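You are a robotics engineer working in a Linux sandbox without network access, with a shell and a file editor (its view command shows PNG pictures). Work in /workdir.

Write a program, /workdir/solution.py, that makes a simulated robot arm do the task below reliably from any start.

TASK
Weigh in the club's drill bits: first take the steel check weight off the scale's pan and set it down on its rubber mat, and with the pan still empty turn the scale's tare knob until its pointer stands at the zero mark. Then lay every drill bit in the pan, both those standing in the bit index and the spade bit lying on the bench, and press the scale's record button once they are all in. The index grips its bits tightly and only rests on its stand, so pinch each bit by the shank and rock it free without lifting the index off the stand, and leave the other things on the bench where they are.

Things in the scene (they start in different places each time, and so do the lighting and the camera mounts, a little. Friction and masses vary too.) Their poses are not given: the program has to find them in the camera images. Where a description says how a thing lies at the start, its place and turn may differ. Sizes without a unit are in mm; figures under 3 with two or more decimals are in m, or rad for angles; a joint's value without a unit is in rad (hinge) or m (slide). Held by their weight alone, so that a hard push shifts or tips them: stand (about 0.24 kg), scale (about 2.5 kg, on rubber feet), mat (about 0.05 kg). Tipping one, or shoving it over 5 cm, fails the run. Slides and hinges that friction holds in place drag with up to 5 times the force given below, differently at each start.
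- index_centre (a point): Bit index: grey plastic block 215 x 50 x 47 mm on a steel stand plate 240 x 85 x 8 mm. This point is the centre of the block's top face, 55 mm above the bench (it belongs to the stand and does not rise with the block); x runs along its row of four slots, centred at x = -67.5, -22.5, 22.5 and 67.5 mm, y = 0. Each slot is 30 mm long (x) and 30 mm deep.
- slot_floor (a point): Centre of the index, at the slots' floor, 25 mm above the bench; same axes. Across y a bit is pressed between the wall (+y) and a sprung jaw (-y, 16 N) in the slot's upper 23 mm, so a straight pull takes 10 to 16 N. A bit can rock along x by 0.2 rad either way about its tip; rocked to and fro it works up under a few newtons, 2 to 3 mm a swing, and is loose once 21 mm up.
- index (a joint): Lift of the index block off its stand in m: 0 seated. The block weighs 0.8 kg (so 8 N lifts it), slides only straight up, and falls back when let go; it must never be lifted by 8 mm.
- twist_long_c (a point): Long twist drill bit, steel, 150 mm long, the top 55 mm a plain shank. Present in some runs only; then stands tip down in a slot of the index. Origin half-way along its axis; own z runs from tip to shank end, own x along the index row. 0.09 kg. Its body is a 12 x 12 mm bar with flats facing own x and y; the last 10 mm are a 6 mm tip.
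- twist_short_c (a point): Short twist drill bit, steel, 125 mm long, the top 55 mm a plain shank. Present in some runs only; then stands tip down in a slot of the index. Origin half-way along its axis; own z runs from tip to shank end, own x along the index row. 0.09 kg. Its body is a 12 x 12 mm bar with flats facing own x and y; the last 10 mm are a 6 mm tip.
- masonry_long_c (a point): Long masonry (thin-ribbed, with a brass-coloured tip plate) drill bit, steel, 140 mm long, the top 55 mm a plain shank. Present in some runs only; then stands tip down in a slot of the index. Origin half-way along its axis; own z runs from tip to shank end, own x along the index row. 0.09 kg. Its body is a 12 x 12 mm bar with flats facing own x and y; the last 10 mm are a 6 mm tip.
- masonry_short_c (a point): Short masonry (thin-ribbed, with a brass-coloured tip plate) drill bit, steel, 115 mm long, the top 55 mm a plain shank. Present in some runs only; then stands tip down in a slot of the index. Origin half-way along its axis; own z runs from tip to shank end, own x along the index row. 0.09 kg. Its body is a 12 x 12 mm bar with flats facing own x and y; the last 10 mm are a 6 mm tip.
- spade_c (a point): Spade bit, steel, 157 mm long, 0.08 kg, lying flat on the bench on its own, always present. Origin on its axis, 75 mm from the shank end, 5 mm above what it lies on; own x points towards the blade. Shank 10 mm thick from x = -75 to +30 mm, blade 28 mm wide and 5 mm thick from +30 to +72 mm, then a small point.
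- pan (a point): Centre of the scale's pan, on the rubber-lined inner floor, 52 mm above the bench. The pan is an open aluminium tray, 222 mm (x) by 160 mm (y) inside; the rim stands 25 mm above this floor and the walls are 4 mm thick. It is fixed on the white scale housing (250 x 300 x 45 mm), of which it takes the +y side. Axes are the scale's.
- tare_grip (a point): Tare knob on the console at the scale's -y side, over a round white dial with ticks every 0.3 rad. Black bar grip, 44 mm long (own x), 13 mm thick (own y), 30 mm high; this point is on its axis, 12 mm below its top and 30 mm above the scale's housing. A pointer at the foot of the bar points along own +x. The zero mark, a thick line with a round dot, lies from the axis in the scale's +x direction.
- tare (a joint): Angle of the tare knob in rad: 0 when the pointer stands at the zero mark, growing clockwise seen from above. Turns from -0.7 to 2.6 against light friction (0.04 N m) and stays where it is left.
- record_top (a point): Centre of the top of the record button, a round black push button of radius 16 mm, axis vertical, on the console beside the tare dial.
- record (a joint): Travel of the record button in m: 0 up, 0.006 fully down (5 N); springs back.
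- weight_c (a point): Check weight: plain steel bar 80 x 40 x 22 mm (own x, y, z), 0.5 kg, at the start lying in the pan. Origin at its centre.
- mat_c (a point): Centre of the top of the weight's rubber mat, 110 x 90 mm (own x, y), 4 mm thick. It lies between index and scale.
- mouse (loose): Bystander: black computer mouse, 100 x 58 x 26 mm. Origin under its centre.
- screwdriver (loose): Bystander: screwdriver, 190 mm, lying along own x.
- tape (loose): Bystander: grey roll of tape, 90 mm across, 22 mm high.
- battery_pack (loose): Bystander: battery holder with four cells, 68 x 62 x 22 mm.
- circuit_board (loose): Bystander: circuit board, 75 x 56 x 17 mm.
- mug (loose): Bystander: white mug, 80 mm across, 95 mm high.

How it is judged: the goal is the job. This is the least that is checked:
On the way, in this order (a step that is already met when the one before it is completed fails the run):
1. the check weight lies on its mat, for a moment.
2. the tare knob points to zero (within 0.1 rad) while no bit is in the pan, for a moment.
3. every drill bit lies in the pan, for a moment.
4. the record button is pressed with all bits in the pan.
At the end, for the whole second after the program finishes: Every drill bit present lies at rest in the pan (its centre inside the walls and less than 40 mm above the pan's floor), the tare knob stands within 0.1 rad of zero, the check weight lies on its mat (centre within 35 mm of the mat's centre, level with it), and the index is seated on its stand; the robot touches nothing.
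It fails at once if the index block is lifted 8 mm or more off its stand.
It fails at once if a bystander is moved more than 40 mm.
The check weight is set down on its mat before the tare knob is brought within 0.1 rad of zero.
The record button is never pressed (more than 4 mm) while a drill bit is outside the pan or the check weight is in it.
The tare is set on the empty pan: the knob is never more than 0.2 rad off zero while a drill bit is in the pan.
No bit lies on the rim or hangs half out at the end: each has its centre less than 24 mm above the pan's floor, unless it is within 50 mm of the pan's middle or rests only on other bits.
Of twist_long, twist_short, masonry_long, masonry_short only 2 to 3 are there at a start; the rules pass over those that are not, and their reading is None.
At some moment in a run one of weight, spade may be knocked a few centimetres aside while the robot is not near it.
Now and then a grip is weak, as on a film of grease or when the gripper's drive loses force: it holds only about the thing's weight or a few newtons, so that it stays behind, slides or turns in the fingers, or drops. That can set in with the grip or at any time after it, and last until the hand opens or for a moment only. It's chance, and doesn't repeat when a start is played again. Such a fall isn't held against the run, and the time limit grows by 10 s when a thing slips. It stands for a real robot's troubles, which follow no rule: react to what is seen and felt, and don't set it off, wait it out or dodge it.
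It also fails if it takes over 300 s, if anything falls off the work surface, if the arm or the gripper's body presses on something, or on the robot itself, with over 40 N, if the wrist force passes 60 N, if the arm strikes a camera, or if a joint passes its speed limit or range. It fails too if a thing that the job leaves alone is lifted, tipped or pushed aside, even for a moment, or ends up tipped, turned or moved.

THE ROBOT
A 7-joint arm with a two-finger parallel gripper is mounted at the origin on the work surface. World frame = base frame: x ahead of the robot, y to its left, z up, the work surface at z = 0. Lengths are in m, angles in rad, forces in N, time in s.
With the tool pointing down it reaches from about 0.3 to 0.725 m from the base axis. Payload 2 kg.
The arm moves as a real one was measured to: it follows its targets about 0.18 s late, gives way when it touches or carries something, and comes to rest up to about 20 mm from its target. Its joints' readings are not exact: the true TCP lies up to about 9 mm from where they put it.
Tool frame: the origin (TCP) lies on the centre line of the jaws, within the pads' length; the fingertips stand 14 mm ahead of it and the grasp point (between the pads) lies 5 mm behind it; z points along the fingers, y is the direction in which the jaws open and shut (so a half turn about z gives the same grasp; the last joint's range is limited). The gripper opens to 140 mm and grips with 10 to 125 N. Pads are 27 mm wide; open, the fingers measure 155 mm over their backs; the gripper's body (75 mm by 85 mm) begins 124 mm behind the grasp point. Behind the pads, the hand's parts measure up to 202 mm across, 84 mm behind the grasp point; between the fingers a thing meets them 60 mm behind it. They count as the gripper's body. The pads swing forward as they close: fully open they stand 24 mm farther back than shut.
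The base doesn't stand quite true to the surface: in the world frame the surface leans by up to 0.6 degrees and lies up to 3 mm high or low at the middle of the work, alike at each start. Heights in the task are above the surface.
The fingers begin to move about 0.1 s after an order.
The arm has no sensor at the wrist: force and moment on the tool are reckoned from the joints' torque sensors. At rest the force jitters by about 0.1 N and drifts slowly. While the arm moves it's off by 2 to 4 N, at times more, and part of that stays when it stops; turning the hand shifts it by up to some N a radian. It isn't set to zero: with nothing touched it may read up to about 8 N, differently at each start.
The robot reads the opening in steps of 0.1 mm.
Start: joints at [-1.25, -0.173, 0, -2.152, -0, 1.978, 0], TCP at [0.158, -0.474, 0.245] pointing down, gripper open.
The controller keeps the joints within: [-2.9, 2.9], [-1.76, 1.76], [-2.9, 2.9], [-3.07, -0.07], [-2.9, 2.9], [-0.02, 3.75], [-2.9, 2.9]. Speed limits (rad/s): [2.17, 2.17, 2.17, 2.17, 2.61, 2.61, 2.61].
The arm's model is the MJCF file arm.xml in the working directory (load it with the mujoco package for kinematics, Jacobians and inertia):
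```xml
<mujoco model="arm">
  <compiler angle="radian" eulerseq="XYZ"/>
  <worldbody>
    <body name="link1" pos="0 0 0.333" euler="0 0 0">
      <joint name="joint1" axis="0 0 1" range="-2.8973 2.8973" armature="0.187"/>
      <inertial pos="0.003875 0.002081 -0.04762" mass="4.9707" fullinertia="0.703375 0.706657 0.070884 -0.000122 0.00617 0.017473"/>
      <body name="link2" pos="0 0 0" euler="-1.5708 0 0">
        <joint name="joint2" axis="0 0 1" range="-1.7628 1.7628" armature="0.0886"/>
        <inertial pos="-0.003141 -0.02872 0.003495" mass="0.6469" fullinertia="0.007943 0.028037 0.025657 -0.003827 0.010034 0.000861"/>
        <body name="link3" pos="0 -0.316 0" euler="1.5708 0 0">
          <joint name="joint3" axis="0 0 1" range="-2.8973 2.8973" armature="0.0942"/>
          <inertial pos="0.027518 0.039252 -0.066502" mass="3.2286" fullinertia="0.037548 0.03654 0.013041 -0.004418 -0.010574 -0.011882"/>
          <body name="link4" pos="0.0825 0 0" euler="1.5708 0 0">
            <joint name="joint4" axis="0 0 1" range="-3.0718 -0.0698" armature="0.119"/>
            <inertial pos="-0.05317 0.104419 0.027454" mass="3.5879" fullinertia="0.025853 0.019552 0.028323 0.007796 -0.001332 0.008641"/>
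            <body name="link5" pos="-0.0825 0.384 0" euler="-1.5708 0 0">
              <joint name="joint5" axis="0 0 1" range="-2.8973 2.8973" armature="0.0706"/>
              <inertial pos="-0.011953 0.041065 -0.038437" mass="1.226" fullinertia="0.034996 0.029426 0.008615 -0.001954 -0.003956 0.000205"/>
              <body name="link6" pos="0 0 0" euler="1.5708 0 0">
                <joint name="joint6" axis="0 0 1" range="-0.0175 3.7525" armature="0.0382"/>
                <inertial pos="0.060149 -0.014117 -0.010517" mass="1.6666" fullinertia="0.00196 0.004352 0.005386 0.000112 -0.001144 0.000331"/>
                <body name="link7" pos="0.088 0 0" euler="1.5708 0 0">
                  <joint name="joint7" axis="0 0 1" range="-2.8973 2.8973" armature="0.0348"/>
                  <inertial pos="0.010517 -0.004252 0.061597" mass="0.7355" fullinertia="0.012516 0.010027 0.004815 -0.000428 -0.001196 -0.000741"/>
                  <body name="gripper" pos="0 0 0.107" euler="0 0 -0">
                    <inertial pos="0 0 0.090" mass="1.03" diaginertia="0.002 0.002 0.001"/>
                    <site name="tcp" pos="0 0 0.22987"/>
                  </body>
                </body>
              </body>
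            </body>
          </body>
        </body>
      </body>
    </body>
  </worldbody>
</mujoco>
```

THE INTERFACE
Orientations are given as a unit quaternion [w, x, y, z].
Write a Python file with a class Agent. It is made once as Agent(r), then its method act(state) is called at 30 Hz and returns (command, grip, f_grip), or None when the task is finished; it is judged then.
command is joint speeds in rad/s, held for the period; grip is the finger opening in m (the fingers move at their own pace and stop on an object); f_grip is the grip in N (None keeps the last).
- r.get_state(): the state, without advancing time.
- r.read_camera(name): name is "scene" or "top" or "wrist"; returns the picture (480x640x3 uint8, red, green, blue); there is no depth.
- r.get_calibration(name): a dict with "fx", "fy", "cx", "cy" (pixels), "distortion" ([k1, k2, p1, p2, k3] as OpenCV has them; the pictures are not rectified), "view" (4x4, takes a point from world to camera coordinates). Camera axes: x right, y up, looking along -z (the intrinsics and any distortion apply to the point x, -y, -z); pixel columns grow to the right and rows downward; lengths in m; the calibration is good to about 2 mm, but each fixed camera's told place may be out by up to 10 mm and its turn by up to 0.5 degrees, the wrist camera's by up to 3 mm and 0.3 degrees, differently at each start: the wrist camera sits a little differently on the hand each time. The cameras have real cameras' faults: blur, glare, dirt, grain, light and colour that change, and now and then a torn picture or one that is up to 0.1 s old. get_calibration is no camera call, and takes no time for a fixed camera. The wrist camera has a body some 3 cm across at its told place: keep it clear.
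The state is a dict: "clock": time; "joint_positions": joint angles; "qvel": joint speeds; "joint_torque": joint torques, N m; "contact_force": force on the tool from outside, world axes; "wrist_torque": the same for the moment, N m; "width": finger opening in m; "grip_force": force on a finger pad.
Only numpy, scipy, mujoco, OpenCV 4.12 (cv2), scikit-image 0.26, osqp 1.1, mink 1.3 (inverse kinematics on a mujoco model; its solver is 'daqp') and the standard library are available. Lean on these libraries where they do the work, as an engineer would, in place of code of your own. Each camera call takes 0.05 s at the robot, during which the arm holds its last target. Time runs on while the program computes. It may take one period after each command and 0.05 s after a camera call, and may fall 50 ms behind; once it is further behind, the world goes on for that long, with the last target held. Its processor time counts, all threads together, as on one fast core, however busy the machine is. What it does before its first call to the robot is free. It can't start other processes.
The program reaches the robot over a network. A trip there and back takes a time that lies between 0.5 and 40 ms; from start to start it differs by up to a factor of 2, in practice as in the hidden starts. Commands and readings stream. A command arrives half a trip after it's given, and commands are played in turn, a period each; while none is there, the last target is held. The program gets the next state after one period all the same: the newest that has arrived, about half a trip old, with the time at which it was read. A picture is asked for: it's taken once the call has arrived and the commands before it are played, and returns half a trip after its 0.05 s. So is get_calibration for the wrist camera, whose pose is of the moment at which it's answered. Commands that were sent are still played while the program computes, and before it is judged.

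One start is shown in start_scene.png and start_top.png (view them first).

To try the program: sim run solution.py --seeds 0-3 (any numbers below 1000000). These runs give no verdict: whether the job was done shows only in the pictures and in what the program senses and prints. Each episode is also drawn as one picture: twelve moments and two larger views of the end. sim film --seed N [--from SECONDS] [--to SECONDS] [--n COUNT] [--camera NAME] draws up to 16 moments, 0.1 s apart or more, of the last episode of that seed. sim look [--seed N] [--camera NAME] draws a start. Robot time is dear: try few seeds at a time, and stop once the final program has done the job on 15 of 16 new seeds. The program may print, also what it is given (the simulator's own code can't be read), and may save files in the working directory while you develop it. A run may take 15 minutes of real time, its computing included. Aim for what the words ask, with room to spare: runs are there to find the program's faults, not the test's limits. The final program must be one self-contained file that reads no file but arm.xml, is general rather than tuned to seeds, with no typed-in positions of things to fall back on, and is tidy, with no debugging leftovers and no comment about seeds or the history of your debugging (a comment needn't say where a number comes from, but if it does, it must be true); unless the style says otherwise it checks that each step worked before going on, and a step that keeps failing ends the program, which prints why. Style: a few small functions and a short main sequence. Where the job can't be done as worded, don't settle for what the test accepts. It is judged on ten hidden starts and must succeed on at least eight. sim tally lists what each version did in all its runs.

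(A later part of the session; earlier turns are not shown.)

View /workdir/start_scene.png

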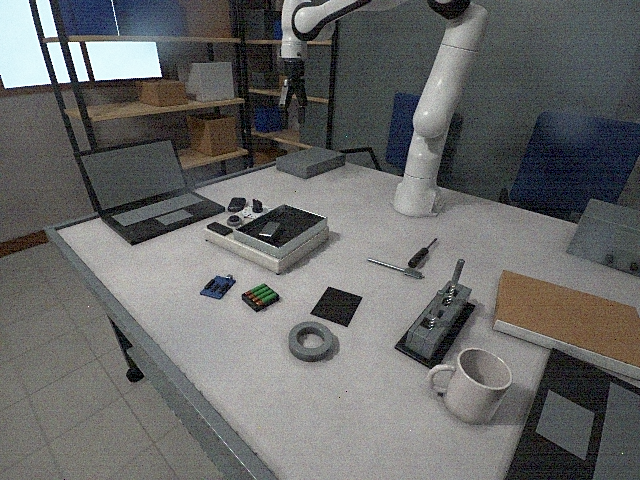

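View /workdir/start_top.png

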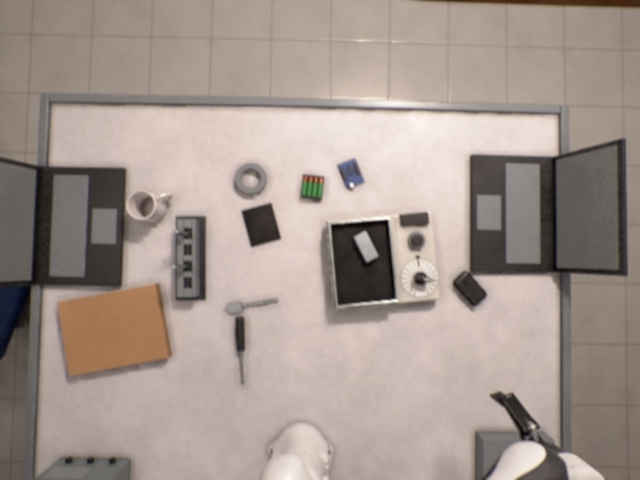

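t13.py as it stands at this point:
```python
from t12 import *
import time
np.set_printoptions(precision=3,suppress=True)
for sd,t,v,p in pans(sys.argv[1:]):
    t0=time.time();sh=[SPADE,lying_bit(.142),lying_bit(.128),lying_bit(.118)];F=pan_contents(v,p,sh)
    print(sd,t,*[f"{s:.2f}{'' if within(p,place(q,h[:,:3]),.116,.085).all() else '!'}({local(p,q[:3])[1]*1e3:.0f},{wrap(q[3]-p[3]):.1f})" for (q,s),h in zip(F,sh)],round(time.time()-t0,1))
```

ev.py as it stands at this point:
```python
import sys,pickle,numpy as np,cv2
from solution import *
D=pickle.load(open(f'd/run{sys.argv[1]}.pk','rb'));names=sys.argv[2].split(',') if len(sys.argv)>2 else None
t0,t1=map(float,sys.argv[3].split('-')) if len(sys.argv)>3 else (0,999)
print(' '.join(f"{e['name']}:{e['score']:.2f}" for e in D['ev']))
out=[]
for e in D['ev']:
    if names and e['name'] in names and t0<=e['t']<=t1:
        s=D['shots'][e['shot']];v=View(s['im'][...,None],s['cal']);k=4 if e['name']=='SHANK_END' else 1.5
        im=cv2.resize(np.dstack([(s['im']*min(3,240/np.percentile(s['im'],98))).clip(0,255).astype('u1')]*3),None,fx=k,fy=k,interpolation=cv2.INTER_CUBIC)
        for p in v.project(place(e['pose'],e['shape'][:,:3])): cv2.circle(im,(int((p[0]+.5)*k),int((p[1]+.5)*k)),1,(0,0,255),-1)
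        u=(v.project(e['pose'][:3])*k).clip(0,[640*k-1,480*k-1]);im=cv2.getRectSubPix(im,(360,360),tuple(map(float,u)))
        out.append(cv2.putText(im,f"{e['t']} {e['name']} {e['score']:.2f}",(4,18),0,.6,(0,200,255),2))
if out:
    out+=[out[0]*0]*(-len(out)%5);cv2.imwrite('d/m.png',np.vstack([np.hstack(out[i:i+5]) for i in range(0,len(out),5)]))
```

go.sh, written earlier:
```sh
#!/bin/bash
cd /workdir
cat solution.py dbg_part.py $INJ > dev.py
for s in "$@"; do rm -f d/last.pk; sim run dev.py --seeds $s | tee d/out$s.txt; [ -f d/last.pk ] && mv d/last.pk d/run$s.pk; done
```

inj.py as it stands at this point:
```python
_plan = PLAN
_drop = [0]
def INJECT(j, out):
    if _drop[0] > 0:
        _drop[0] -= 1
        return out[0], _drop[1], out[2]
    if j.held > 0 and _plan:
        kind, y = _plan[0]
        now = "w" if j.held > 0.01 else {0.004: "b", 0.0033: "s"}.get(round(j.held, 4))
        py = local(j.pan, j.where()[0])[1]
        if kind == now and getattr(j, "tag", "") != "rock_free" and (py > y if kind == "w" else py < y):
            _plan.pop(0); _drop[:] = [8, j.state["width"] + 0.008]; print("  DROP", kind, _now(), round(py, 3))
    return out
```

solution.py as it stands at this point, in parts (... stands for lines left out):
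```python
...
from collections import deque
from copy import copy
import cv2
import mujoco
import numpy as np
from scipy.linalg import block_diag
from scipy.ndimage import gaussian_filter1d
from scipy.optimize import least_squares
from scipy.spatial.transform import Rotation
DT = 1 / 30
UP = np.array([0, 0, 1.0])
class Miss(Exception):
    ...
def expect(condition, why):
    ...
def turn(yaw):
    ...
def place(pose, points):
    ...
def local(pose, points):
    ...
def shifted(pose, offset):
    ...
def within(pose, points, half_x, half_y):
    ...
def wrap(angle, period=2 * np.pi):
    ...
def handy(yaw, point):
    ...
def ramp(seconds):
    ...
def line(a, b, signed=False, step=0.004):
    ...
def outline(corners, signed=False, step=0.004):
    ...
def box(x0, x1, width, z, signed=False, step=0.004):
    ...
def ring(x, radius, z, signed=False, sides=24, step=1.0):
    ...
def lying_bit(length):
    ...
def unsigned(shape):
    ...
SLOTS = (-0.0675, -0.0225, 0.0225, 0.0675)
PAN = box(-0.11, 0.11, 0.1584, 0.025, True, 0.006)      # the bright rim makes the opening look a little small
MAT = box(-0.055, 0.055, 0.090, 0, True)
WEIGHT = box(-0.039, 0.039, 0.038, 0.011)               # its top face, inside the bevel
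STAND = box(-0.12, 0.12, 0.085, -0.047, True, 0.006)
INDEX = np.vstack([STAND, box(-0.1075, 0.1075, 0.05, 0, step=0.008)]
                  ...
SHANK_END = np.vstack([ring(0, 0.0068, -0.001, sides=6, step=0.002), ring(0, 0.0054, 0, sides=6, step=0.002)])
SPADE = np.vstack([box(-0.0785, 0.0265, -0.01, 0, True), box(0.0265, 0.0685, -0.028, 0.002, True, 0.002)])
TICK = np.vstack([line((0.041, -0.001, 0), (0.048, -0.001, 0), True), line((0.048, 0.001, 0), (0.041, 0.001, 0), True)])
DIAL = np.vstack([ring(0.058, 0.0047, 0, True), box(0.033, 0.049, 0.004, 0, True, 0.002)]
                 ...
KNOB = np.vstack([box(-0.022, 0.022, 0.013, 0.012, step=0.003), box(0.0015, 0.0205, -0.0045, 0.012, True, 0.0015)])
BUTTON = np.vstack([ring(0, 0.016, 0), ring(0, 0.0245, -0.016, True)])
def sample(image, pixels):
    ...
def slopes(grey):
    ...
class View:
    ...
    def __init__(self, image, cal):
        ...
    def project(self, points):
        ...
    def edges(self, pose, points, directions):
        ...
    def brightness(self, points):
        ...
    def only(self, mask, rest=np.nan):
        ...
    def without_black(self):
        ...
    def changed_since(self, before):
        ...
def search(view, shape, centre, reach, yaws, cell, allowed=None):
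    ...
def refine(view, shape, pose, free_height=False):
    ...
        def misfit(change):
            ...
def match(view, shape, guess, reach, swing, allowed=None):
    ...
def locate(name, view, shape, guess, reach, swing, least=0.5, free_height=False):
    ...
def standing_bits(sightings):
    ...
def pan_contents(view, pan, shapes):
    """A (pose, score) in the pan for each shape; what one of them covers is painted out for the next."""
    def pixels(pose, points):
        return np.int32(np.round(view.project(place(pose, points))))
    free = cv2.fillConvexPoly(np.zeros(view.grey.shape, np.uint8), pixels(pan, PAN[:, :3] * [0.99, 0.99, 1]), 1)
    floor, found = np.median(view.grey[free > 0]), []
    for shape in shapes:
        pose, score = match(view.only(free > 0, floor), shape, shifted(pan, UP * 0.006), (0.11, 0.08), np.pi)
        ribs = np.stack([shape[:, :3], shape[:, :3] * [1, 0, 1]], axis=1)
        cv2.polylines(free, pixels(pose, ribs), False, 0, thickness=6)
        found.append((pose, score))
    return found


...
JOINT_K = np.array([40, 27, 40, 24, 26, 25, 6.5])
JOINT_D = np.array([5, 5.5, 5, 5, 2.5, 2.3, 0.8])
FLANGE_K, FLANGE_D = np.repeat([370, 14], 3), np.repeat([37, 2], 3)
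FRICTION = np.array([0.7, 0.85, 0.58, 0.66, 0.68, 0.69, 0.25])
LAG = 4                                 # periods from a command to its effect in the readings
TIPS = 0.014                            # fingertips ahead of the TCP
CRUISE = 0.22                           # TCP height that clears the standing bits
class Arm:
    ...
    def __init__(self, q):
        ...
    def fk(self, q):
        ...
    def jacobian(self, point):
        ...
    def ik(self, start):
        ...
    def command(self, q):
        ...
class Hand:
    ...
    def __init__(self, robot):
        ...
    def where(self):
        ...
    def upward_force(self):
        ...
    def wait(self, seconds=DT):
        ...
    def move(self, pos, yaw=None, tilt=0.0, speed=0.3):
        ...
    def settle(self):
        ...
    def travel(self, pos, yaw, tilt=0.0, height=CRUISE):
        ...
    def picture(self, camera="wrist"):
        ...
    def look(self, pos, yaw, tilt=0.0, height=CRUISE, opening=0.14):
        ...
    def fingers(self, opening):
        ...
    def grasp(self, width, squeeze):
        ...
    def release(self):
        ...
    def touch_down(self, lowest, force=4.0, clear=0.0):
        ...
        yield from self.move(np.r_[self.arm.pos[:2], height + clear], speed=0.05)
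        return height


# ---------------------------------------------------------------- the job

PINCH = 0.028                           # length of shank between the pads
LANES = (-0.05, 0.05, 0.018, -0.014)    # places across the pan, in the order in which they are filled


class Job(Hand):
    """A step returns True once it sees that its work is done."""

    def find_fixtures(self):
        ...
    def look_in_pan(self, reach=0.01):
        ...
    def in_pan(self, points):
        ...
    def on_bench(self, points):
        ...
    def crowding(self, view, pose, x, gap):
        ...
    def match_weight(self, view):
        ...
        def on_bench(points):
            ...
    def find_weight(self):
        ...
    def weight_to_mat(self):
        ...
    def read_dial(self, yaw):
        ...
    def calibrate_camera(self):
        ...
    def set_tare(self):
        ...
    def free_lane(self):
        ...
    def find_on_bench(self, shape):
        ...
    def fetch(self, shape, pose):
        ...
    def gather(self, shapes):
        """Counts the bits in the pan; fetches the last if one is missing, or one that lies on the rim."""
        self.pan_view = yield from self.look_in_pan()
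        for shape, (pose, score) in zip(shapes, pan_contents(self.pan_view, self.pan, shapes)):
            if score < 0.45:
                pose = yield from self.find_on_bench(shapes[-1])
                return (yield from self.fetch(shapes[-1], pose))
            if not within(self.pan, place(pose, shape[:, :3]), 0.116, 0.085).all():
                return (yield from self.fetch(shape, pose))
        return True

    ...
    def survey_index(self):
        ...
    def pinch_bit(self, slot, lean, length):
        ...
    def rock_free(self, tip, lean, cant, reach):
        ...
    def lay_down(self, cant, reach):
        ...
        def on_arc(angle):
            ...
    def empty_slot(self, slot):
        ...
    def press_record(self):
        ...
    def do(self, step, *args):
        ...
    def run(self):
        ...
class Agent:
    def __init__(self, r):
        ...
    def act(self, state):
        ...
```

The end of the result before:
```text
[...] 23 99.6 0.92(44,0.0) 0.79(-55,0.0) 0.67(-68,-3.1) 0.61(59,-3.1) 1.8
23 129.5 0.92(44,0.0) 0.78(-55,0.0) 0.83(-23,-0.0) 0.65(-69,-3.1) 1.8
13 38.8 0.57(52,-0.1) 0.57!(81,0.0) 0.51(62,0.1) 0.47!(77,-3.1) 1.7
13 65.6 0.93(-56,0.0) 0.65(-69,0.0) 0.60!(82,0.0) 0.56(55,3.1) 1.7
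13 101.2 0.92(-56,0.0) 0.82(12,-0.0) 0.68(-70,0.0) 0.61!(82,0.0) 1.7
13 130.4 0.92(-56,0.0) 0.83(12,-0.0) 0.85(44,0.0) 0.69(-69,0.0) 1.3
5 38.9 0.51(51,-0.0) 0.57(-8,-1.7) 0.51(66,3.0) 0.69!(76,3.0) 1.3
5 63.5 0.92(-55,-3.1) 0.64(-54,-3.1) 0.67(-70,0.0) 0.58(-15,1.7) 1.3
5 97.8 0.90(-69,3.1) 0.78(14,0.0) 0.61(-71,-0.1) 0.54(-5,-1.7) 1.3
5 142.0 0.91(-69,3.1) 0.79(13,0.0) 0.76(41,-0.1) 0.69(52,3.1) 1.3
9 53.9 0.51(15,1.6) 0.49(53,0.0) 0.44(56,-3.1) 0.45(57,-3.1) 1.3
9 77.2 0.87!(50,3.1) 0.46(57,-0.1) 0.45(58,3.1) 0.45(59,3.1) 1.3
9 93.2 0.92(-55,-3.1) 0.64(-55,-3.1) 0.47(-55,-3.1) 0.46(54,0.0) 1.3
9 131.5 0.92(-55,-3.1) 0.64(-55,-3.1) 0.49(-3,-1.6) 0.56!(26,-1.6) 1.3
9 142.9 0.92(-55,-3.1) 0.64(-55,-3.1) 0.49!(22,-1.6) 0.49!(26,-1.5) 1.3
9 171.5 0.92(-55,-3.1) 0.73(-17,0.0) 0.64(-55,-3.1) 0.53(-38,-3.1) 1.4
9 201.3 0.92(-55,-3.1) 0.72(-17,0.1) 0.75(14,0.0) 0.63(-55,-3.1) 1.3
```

```bash
cd /workdir; python - <<'E'
s=open('solution.py').read()
a='''    floor, found = np.median(view.grey[free > 0]), []
    for shape in shapes:
        pose, score = match(view.only(free > 0, floor), shape, shifted(pan, UP * 0.006), (0.11, 0.08), np.pi)
'''
assert a in s
s=s.replace(a,'''    rubber, found = 1.35 * np.median(view.grey[free > 0]) + 5, []
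    for shape in shapes:
        steel = view.only((free > 0) & (view.grey > rubber), rubber)
        pose, score = match(steel, shape, shifted(pan, UP * 0.006), (0.11, 0.08), np.pi)
''').replace("thickness=6","thickness=7")
open('solution.py','w').write(s)
E
python t13.py 0 23 13 5 9
```

```text
0 39.7 0.14!(17,1.6) 0.05!(1,-2.0) 0.05!(-5,-1.0) 0.05(67,0.2) 1.5
0 65.0 0.93(-56,0.0) 0.12!(17,-1.9) 0.11!(-50,2.6) 0.05!(54,1.0) 1.4
0 100.8 0.93(-56,0.0) 0.80(-19,0.0) 0.12!(23,-2.1) 0.10!(-54,2.6) 1.3
0 140.2 0.93(-56,0.0) 0.80(-19,0.0) 0.64(13,0.0) 0.16!(29,-1.9) 1.5
0 181.7 0.93(-56,0.0) 0.81(-19,0.0) 0.74(44,0.0) 0.67(12,0.0) 1.3
23 38.9 0.10!(74,-0.0) 0.12!(59,1.6) 0.11!(25,-1.9) 0.07!(-73,3.1) 1.7
23 62.8 0.91(44,0.0) 0.13!(63,1.8) 0.12!(24,-2.1) 0.10!(-3,-1.5) 1.4
23 99.6 0.92(44,0.0) 0.76(-55,0.0) 0.14!(56,1.7) 0.12!(28,-1.9) 1.6
23 129.5 0.92(44,0.0) 0.77(-55,0.0) 0.65(-23,-0.1) 0.16!(81,-3.1) 2.0
13 38.8 0.13!(-15,-1.7) 0.13!(18,-1.9) 0.14!(82,0.0) 0.10(-78,-3.1) 1.9
13 65.6 0.92(-56,0.0) 0.16!(81,-3.1) 0.13!(-50,2.6) 0.12!(37,1.1) 1.7
13 101.2 0.92(-56,0.0) 0.82(12,0.0) 0.17!(81,0.0) 0.13!(37,1.1) 1.4
13 130.4 0.92(-56,0.0) 0.82(12,-0.0) 0.72(44,-0.0) 0.21!(81,-3.1) 1.4
5 38.9 0.14!(71,0.0) 0.12!(-76,3.1) 0.13!(45,1.1) 0.08(-15,-0.7) 1.4
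5 63.5 0.91(-55,-3.1) 0.17!(81,-3.1) 0.15!(-41,1.8) 0.14!(-76,3.1) 1.7
5 97.8 0.90(-68,3.1) 0.61(11,-0.0) 0.17(-78,-3.1) 0.16!(81,-3.1) 1.5
5 142.0 0.90(-69,3.1) 0.71(45,-0.0) 0.65(11,0.0) 0.18!(81,0.0) 2.0
9 53.9 0.13!(17,1.6) 0.11!(20,-2.1) 0.05!(42,-2.2) 0.05(-2,1.1) 1.9
9 77.2 0.84!(51,3.0) 0.11!(16,-2.0) 0.10!(63,-0.3) 0.05!(46,-2.1) 1.8
9 93.2 0.89(-55,-3.1) 0.12!(17,-2.0) 0.12!(-68,-1.6) 0.10!(27,-1.6) 1.7
9 131.5 0.89(-55,-3.1) 0.13!(16,-2.0) 0.12!(-43,1.8) 0.11!(26,-1.6) 1.6
9 142.9 0.90(-55,-3.1) 0.13!(13,-1.6) 0.14!(21,-2.0) 0.11!(-47,1.6) 1.5
9 171.5 0.90(-55,-3.1) 0.58(-20,0.0) 0.13!(23,-2.0) 0.13!(-48,1.8) 1.4
9 201.3 0.90(-55,-3.1) 0.67(13,0.0) 0.62(-20,0.0) 0.14!(34,-1.0) 1.4
```

```bash
cd /workdir; sed -i 's/if score < 0.45:/if score < 0.36:/; s/^LANES = (-0.05, 0.05, 0.018, -0.014)    #/LANES = (-0.046, 0.046, 0.016, -0.015)  #/' solution.py
sed -i 's/if j.held > 0 and _plan:/if j.held > 0 and _plan and _now() > _last[0] + 3:/; s/^_drop = \[0\]/_drop = [0]; _last=[0]/; s/_plan.pop(0);/_plan.pop(0); _last[0]=_now();/' inj.py
(echo 'PLAN=[("b",.30),("b",.10)]'; cat inj.py) > i1.py; INJ=i1.py ./go.sh 33 | grep -v "read_dial\|touch_down\|pinch_bit"; python ev.py 33 bit 70-300; cp d/m.png d/m2.png
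(echo 'PLAN=[("w",.05),("s",.2),("b",.9)]'; cat inj.py) > i1.py; INJ=i1.py ./go.sh 1 | grep -v "read_dial\|touch_down\|pinch_bit"; python ev.py 1 bit,WEIGHT 0-300
```

View /workdir/d/m2.png

View /workdir/d/m.png

```text
seed 33: ran (240.56 s, 9.23 s of it while the program computed)
  peaks (forces smoothed over 0.04 s; joint_speed as a share of its limit): {'wrist_N': 14.56, 'joint_speed': 0.69}
  printed:
      11.4 - 11.8 grasp (0.036594, 62.0, array([1.9025, 1.3839, 2.0711]))
      4.2 - 19.9 weight_to_mat None
      19.9 - 20.9 weight_to_mat True
      20.9 - 28.7 calibrate_camera [0.0036 0.0001 0.    ]
      32.5 - 32.9 grasp (0.011172000000000001, 33.5, array([0.8024, 0.0943, 0.8878]))
      28.7 - 37.1 set_tare None
      37.1 - 38.6 set_tare True
      56.6 - 57.0 grasp (0.007638000000000001, 36.6, array([ 0.9822, -0.081 , -0.9363]))
      38.6 - 65.3 gather None
      65.3 - 66.7 gather True
      73.5 bits {-0.0675: (0.01, 0.152), -0.0225: (0.01, 0.118), 0.0225: (0.0, 0.142)}
      78.8 - 79.1 grasp (0.010830000000000001, 24.0, array([-0.7133,  0.7601,  0.7398]))
      79.1 - 91.1 rock_free None
      DROP b 91.9 0.297
    92 s, empty_slot: it slipped from the fingers
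      99.2 bits {-0.0225: (0.01, 0.118), 0.0225: (0.0, 0.142)}
      117.8 - 118.2 grasp (0.009462, 36.0, array([ 0.4785, -0.1538, -1.0734]))
      99.2 - 124.2 gather None
      124.2 - 125.6 gather True
      133.3 - 133.7 grasp (0.010944, 23.5, array([-0.4126,  0.9035,  1.2506]))
      133.7 - 145.6 rock_free None
      DROP b 147.0 0.099
    148 s, empty_slot: it slipped from the fingers
      154.3 bits {-0.0225: (0.01, 0.118)}
      166.0 - 166.4 grasp (0.009804, 36.1, array([ 0.4175,  0.1233, -0.8571]))
      154.3 - 173.0 gather None
      173.0 - 174.6 gather True
      182.1 - 182.5 grasp (0.010944, 23.1, array([-0.0827,  0.8957,  0.909 ]))
      182.5 - 195.8 rock_free None
      203.6 - 205.0 gather True
      211.2 bits {}
      211.2 - 221.4 press_record True
      231.7 - 232.1 grasp (0.036708000000000005, 61.0, array([0.1691, 1.3782, 1.4343]))
      221.4 - 237.5 weight_to_mat None
      237.5 - 238.6 weight_to_mat True
    The weigh-in is done.
seed 33 drawn, picture: /workdir/pics/film_18_33.png
1 run
PAN:1.00 DIAL:0.92 PAN:1.00 WEIGHT:0.47 WEIGHT:0.94 WEIGHT:0.94 MAT:0.99 WEIGHT:0.93 WEIGHT:0.48 DIAL:0.95 KNOB:0.81 DIAL:0.92 KNOB:0.81 DIAL:0.95 KNOB:0.81 DIAL:0.92 KNOB:0.79 PAN:1.00 SPADE:0.19 WEIGHT:0.50 bit:0.55 WEIGHT:0.93 bit:0.65 bit:0.70 PAN:1.00 SPADE:0.92 INDEX:0.76 INDEX:0.77 INDEX:0.87 SHANK_END:0.60 INDEX:0.78 INDEX:0.79 PAN:1.00 SPADE:0.93 bit:0.18 WEIGHT:0.89 bit:0.76 WEIGHT:0.90 bit:0.54 bit:0.75 PAN:1.00 SPADE:0.93 bit:0.64 INDEX:0.88 SHANK_END:0.63 INDEX:0.82 INDEX:0.80 PAN:1.00 SPADE:0.93 bit:0.78 bit:0.68 bit:0.72 PAN:1.00 SPADE:0.93 bit:0.77 bit:0.68 INDEX:0.90 SHANK_END:0.62 PAN:1.00 SPADE:0.93 bit:0.77 bit:0.71 bit:0.71 INDEX:0.83 INDEX:0.82 BUTTON:0.83 MAT:0.88 WEIGHT:0.87 WEIGHT:0.88 MAT:0.99 WEIGHT:0.93
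seed 1: stopped at 23.88 s: the force at the wrist passed 60 N (23.88 s, 0.81 s of it while the program computed)
  peaks (forces smoothed over 0.04 s; joint_speed as a share of its limit): {'wrist_N': 60.32, 'joint_speed': 0.55}
  printed:
      12.1 - 12.4 grasp (0.03648, 62.2, array([-0.3982,  2.3467,  1.5932]))
      DROP w 13.7 0.057
    14 s, weight_to_mat: it slipped from the fingers
seed 1 drawn, picture: /workdir/pics/film_19_1.png
1 run
Traceback (most recent call last):
  File "/workdir/ev.py", line 3, in <module>
    D=pickle.load(open(f'd/run{sys.argv[1]}.pk','rb'));names=sys.argv[2].split(',') if len(sys.argv)>2 else None
                  ~~~~^^^^^^^^^^^^^^^^^^^^^^^^^^^^^^^
FileNotFoundError: [Errno 2] No such file or directory: 'd/run1.pk'
```

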